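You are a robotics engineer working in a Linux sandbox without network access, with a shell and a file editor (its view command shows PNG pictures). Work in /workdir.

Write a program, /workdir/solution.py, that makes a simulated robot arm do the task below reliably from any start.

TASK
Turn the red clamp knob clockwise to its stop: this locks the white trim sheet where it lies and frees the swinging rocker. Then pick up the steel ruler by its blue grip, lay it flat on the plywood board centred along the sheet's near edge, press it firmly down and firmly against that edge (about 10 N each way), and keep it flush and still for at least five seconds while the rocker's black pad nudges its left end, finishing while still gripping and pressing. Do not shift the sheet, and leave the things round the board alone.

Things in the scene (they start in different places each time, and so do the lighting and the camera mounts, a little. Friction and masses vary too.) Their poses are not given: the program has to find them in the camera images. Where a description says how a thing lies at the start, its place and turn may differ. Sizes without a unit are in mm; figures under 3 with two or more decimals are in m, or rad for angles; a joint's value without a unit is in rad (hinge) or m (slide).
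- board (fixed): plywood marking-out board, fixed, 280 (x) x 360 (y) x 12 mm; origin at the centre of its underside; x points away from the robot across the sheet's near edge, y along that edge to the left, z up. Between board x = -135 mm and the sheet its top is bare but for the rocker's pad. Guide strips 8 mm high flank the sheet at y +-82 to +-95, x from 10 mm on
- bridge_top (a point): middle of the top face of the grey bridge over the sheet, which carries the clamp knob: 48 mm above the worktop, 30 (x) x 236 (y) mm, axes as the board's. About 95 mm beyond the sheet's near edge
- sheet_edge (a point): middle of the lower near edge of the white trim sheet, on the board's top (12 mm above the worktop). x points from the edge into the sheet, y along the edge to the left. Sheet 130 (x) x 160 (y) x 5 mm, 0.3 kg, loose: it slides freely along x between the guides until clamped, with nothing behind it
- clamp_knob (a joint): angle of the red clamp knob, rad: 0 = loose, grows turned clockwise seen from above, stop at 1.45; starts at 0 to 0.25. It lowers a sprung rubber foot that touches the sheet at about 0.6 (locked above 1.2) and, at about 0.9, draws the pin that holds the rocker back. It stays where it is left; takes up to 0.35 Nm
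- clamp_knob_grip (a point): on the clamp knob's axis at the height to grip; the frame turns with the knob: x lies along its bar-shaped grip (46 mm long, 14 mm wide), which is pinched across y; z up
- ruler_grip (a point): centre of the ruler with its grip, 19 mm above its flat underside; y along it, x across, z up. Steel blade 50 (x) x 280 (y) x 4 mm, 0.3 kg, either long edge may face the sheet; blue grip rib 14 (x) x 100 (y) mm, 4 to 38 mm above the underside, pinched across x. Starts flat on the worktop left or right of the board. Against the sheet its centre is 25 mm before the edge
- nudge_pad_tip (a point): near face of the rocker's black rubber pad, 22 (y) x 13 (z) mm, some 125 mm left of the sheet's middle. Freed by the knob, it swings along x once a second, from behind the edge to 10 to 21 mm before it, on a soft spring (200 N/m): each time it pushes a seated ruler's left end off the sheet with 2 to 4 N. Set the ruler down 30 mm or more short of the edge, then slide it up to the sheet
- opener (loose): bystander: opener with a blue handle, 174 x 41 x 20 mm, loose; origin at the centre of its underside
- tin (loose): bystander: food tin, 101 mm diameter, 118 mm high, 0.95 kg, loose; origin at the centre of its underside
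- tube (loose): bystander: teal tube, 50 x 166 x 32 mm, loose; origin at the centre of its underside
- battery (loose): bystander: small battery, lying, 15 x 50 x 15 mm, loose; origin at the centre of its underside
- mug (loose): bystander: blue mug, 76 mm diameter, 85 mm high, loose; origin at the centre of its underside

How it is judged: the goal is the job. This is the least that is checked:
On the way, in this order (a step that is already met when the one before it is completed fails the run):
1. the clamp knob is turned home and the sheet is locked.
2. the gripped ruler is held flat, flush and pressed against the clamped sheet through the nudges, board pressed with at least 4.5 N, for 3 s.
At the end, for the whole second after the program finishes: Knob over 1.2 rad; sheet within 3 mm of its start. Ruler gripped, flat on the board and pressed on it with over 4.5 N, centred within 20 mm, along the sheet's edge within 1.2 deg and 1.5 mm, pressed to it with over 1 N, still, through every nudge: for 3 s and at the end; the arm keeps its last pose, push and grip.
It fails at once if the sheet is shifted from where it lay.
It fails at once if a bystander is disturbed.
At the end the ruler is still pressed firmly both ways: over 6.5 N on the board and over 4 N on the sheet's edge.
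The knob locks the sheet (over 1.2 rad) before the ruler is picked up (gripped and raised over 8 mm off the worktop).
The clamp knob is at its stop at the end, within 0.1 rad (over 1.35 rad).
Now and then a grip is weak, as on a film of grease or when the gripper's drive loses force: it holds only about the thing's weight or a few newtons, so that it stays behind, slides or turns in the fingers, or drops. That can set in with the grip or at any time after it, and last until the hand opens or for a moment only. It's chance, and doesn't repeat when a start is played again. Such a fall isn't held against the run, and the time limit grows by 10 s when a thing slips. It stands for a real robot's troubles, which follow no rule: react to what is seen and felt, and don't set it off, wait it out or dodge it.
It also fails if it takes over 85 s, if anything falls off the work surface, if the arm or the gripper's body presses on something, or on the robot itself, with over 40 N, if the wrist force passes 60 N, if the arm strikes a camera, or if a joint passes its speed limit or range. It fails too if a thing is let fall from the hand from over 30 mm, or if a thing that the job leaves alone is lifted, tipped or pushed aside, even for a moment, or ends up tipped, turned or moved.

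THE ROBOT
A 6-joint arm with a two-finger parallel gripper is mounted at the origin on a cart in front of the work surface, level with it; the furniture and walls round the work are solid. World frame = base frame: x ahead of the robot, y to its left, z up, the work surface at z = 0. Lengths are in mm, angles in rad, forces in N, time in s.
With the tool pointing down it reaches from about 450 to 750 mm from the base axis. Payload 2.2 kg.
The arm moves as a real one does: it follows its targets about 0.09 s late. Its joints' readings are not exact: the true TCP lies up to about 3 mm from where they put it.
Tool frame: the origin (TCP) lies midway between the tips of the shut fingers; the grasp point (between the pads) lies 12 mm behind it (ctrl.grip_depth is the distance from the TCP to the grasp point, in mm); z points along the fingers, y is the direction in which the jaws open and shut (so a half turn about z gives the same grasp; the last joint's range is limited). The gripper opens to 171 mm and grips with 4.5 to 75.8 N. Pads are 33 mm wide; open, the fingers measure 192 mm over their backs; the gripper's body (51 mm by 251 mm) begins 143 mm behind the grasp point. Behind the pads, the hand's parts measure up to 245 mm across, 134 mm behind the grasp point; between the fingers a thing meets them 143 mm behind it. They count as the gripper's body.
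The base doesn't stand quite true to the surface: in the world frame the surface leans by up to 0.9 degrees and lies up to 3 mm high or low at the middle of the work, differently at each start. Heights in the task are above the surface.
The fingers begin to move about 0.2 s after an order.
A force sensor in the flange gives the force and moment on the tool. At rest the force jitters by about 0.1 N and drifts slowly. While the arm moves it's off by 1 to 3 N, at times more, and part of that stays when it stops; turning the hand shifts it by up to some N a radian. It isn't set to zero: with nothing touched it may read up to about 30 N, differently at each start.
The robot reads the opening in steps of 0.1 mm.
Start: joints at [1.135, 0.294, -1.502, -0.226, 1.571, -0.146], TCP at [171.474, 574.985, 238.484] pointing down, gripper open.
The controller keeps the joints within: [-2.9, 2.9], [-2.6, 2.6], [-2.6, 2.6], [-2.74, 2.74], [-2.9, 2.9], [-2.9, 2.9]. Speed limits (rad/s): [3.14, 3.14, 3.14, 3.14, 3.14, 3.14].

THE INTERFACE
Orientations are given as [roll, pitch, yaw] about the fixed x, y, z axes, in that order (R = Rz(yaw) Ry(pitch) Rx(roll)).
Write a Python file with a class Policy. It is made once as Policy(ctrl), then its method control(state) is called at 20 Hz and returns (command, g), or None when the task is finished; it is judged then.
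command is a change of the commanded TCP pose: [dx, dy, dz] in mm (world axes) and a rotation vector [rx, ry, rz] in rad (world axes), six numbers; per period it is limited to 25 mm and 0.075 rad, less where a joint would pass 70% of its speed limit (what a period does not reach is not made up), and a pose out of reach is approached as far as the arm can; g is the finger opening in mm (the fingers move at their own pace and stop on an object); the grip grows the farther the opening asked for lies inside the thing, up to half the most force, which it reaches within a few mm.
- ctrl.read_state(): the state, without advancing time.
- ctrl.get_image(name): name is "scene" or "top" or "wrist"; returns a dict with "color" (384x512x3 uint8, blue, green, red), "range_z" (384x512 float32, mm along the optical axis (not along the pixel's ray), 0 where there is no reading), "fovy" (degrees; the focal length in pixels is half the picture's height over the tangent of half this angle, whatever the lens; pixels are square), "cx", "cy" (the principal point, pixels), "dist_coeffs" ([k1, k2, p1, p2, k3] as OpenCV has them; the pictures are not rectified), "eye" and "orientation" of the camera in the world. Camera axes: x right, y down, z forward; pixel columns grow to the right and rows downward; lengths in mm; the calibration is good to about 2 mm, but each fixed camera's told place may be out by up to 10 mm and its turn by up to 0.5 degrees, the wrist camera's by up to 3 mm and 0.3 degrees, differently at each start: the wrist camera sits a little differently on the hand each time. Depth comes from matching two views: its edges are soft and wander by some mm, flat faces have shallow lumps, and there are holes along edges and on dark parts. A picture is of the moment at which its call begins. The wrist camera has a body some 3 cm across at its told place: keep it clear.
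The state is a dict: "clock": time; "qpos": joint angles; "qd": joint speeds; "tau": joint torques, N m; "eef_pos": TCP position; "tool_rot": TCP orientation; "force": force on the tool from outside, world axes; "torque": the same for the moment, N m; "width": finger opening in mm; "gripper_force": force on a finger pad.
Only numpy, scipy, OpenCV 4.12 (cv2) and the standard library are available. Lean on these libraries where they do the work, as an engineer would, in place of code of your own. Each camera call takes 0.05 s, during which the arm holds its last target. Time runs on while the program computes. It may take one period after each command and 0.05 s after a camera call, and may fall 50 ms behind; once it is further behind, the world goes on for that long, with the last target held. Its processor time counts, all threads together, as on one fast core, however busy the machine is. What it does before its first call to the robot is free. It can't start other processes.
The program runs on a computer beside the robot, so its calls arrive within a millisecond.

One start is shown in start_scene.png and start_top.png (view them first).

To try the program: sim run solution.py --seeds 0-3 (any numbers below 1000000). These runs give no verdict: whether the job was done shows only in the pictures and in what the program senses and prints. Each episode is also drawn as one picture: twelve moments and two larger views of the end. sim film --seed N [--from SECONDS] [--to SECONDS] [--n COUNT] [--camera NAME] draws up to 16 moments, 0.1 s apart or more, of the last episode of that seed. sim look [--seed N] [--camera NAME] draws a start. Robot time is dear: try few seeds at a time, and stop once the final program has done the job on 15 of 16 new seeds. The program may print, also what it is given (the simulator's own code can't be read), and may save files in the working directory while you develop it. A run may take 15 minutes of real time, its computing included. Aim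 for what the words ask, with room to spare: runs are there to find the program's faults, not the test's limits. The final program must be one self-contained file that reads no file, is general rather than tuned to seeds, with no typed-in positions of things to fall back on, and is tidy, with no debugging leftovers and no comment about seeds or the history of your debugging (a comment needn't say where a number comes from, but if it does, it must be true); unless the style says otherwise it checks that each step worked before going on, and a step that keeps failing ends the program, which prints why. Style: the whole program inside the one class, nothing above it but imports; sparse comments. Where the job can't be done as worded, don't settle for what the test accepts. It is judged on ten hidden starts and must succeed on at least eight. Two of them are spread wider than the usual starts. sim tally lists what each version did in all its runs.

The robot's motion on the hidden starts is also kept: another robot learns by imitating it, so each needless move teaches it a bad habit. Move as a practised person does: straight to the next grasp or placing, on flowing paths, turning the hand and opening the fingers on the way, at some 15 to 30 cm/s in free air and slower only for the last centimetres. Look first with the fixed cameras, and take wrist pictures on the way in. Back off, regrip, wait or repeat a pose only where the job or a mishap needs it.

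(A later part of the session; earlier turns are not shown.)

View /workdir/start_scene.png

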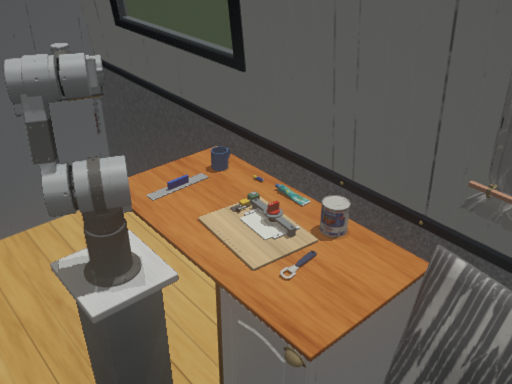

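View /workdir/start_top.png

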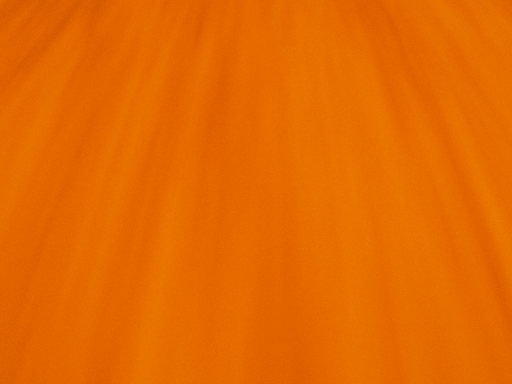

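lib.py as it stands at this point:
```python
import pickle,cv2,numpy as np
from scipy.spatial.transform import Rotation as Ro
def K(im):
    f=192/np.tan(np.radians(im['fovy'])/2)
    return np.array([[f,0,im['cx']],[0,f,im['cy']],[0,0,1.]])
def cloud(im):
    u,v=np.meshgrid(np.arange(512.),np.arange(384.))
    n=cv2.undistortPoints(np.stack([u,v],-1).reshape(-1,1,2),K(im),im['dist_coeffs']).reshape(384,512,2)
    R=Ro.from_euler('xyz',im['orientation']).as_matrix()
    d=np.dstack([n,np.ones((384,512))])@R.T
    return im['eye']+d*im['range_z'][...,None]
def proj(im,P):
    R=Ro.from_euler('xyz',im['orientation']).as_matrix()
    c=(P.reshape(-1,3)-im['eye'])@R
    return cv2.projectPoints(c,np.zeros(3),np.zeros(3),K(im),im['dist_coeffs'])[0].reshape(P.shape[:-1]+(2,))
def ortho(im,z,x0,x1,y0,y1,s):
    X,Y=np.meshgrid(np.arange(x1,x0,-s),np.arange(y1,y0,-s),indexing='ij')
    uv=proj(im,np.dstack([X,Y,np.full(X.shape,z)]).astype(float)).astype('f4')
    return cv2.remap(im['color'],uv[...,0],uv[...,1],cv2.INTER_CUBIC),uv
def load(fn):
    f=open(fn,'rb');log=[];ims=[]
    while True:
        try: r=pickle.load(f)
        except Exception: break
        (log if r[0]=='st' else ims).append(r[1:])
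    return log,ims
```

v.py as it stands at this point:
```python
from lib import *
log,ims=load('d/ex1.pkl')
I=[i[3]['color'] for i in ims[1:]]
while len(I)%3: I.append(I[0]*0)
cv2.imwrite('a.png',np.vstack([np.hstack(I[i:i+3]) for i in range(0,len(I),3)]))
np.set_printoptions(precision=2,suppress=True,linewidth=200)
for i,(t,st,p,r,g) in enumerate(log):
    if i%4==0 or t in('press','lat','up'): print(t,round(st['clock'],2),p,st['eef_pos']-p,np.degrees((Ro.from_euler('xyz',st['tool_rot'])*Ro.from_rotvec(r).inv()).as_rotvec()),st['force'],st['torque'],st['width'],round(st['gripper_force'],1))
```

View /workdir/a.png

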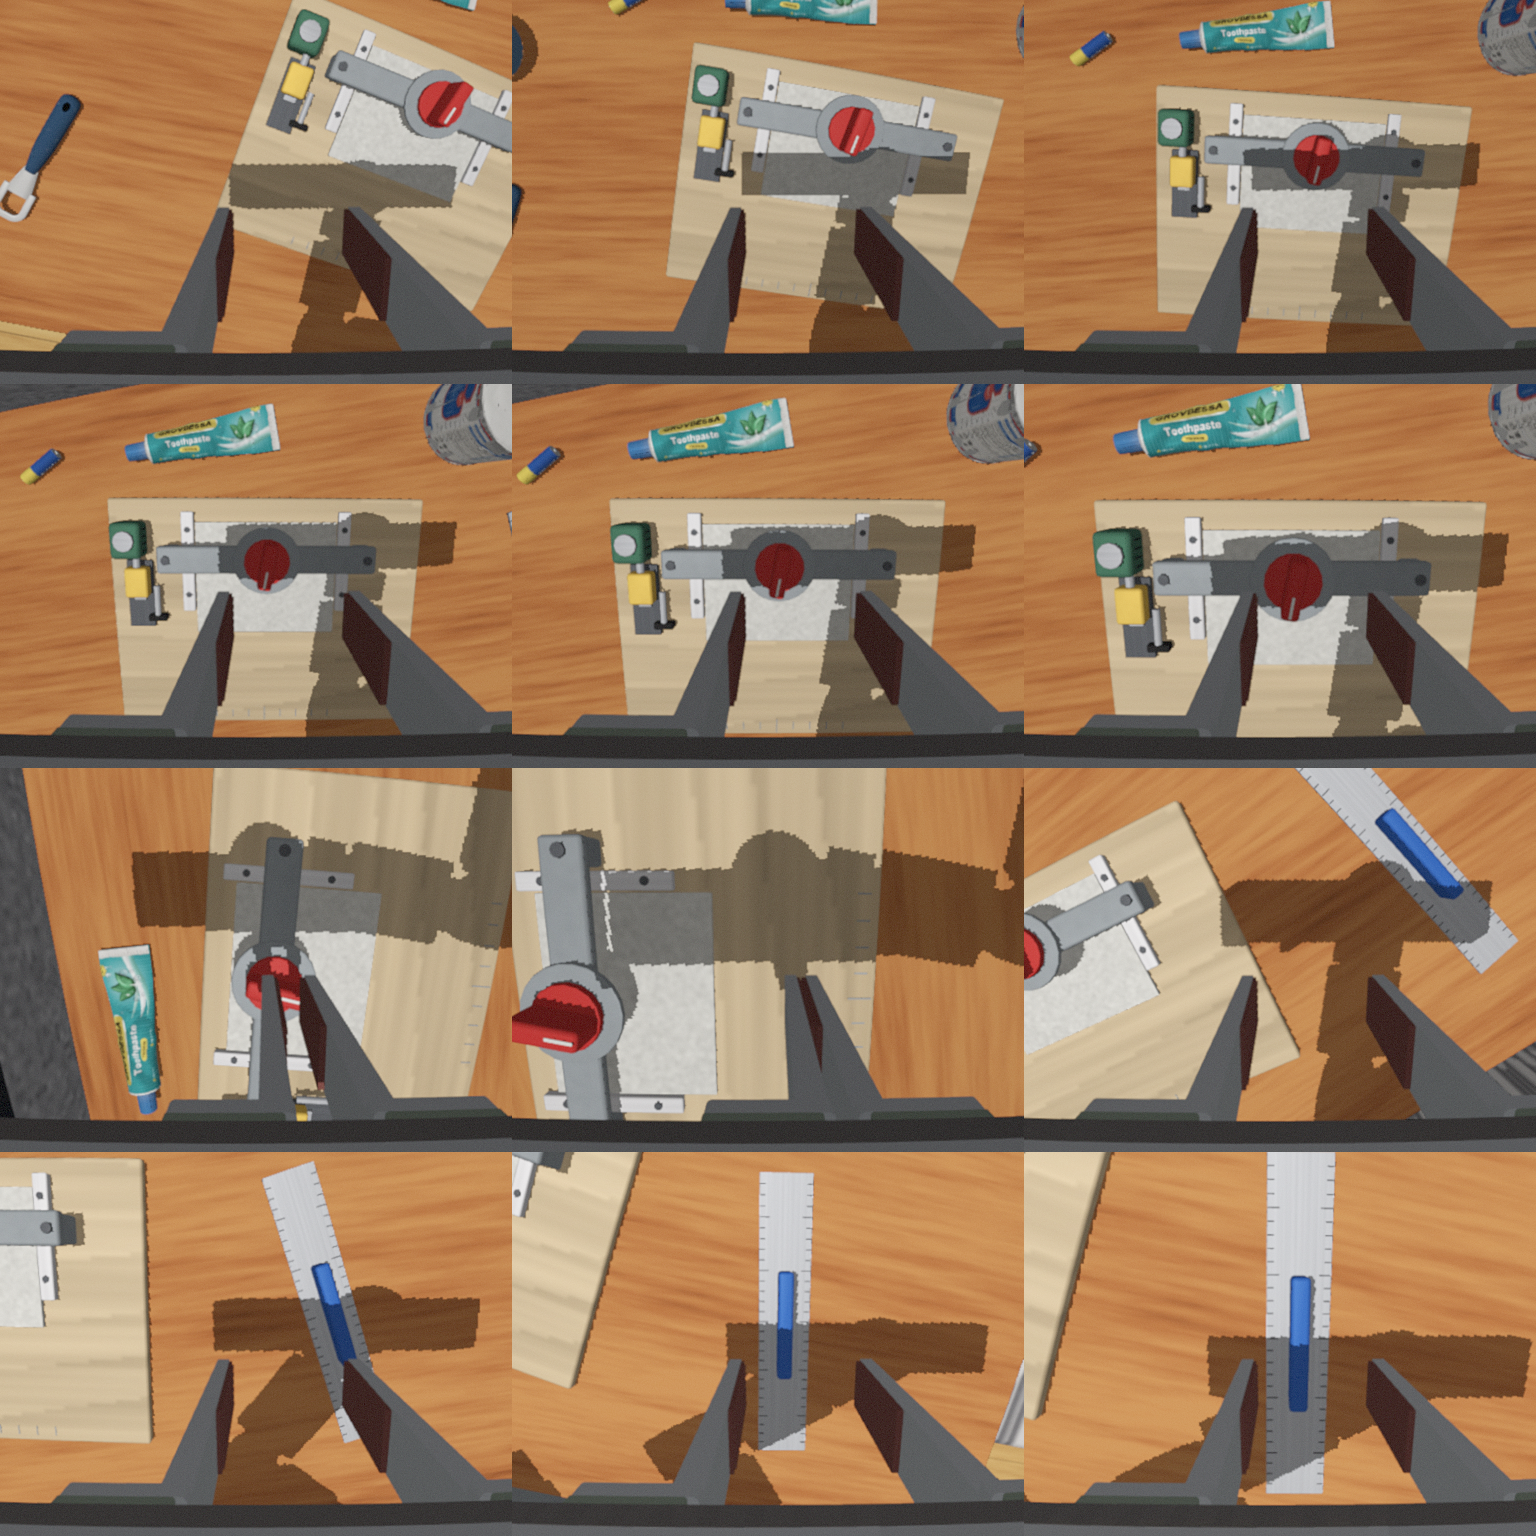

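```bash
cd /workdir; cat > v.py <<'E'
from lib import *
np.set_printoptions(precision=3,suppress=True,linewidth=200)
log,ims=load('d/ex1.pkl')
q=np.array([l[1]['qpos'] for l in log]);p=np.array([l[1]['eef_pos'] for l in log])
r=p[:,0]*np.cos(q[:,0])+p[:,1]*np.sin(q[:,0]); a=q[:,1];b=q[:,1]-q[:,2];c=b+q[:,3]
A=np.c_[np.sin(a),np.sin(b),np.cos(c),np.ones(len(a))];x=np.linalg.lstsq(A,r,rcond=None)[0];print(x,np.std(A@x-r))
A=np.c_[np.cos(a),np.cos(b),np.ones(len(a))];x=np.linalg.lstsq(A,p[:,2],rcond=None)[0];print(x,np.std(A@x-p[:,2]))
print(q[230],p[230],q.min(0),q.max(0))
out=[]
for t,n,st,im in ims[1:]:
    P=cloud(im);hsv=cv2.cvtColor(im['color'],cv2.COLOR_BGR2HSV);H,S,V=[hsv[...,i].astype(int) for i in range(3)]
    ok=(im['range_z']>0)&(abs(P[...,2])<30)&(P[...,0]<780)
    res=[]
    for m in (ok&(H>8)&(H<20)&(S>125),ok&(H>14)&(H<35)&(S>45)&(S<110)):
        Q=P[cv2.erode(m.astype('u1'),np.ones((5,5)))>0]
        for it in range(3):
            A=np.c_[Q[:,:2]-[450,-58],np.ones(len(Q))];a=np.linalg.lstsq(A,Q[:,2],rcond=None)[0];e=Q[:,2]-A@a;Q=Q[abs(e)<2.5*e.std()]
        res+=[len(Q),np.r_[np.degrees(a[:2]),a[2],e.std()]]
    h=P[...,2]-(P[...,:2]-[450,-58])@a[:2]-a[2]+12
    red=((H<6)|(H>170))&(S>150)&(h>40)&(h<110)&(im['range_z']>0)
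    R=Ro.from_euler('xyz',st['tool_rot'])
    print(t,st['eef_pos'].round(),R.inv().apply(im['eye']-st['eef_pos']).round(1),*res)
    top=red&(h>78)
    if top.sum()>50:
        Q=P[top][:,:2];w,v=np.linalg.eigh(np.cov(Q.T));print('     knob',np.percentile(h[red],[10,30,50,80,95]).round(1),Q.mean(0),np.sqrt(12*w),np.arctan(v[1,1]/v[0,1]))
        y,x=[int(np.median(k)) for k in np.nonzero(red)];x=np.clip(x,50,460)
        s=np.s_[y-50:y+50,x-50:x+50]
        out.append(np.vstack([im['color'][s],cv2.applyColorMap(np.clip((h[s]-30)/70*255,0,255).astype('u1'),cv2.COLORMAP_TURBO)]))
cv2.imwrite('a.png',cv2.resize(np.hstack(out),None,fx=2.4,fy=2.4,interpolation=cv2.INTER_NEAREST))
E
python3 v.py
```

View /workdir/a.png

```text
[314.661 287.177 317.385 222.44 ] 0.0020872021844458707
[313.299 288.436   4.106] 0.7041678004339105
[-0.318  0.43  -2.383 -1.243  1.565  1.411] [450.791 -58.406  15.977] [-0.886 -0.161 -2.386 -1.246  1.565 -1.086] [ 1.135  0.61  -1.502 -0.22   1.575  1.412]
go [493.  81. 227.] [  77.3  -18.  -238.5] 80790 [-0.014  0.757  3.355  0.823] 26754 [ 0.012  0.735 15.318  0.814]
     knob [61.5 62.8 74.5 91.3 92.6] [604.104 -67.772] [16.223 43.189] -0.3735883127645554
go [550.  -6. 224.] [  77.3  -18.  -238.6] 80531 [0.038 0.758 3.818 0.818] 26110 [ 0.07   0.745 15.733  0.801]
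     knob [61.4 62.6 69.9 91.6 92.9] [604.891 -69.087] [16.255 41.542] -0.36443062198441006
go [581. -51. 223.] [  77.3  -18.  -238.6] 75491 [0.07  0.753 4.026 0.824] 25250 [ 0.091  0.751 15.994  0.799]
     knob [61.  62.2 65.1 91.5 92.8] [608.417 -72.882] [ 26.689 118.301] -0.967498298829342
go [598. -79. 221.] [  77.3  -18.  -238.6] 68499 [0.082 0.748 4.17  0.822] 23961 [ 0.098  0.752 16.153  0.805]
     knob [61.2 62.2 63.6 91.5 92.8] [608.08  -71.301] [26.965 75.612] -0.8660575827243284
down [599. -79. 193.] [  77.3  -18.  -238.6] 65971 [0.088 0.747 4.209 0.788] 26725 [ 0.103  0.75  16.212  0.761]
     knob [61.2 62.1 63.6 91.4 92.5] [609.402 -73.144] [ 28.889 106.552] -0.9601942360553558
down [599. -79. 131.] [  77.3  -18.  -238.6] 61187 [0.086 0.747 4.312 0.734] 29357 [ 0.094  0.751 16.311  0.701]
     knob [61.2 62.1 63.4 91.7 92.7] [607.854 -70.382] [14.699 43.235] -0.34629812134435806
turn [599. -80. 131.] [  77.3  -18.  -238.6] 32416 [0.422 0.415 3.297 0.729] 49958 [ 0.41   0.421 15.338  0.722]
     knob [61.3 62.2 64.5 91.2 93.1] [608.43  -72.104] [17.854 48.129] -0.2799980473331906
board [452. -59.  63.] [  77.2  -18.  -238.6] 43376 [0.419 0.389 4.055 0.669] 57009 [ 0.415  0.386 16.073  0.672]
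     knob [61.4 62.7 74.3 91.1 92.5] [601.048 -69.742] [16.367 50.154] -0.24709067950225808
ruler [ 455. -272.  148.] [  77.3  -18.  -238.6] 74190 [0.2   0.667 4.944 0.748] 29575 [ 0.206  0.695 17.008  0.729]
ruler [ 457. -358.  147.] [  77.3  -18.  -238.6] 88934 [0.037 0.704 5.606 0.744] 27633 [ 0.041  0.709 17.604  0.746]
ruler [ 460. -423.  149.] [  77.3  -18.  -238.6] 101673 [-0.086  0.68   5.865  0.745] 17074 [-0.093  0.76  18.056  0.76 ]
ruler [ 461. -423.   71.] [  77.3  -18.  -238.6] 105119 [-0.085  0.679  5.982  0.678] 10868 [-0.037  1.198 19.291  0.766]
```

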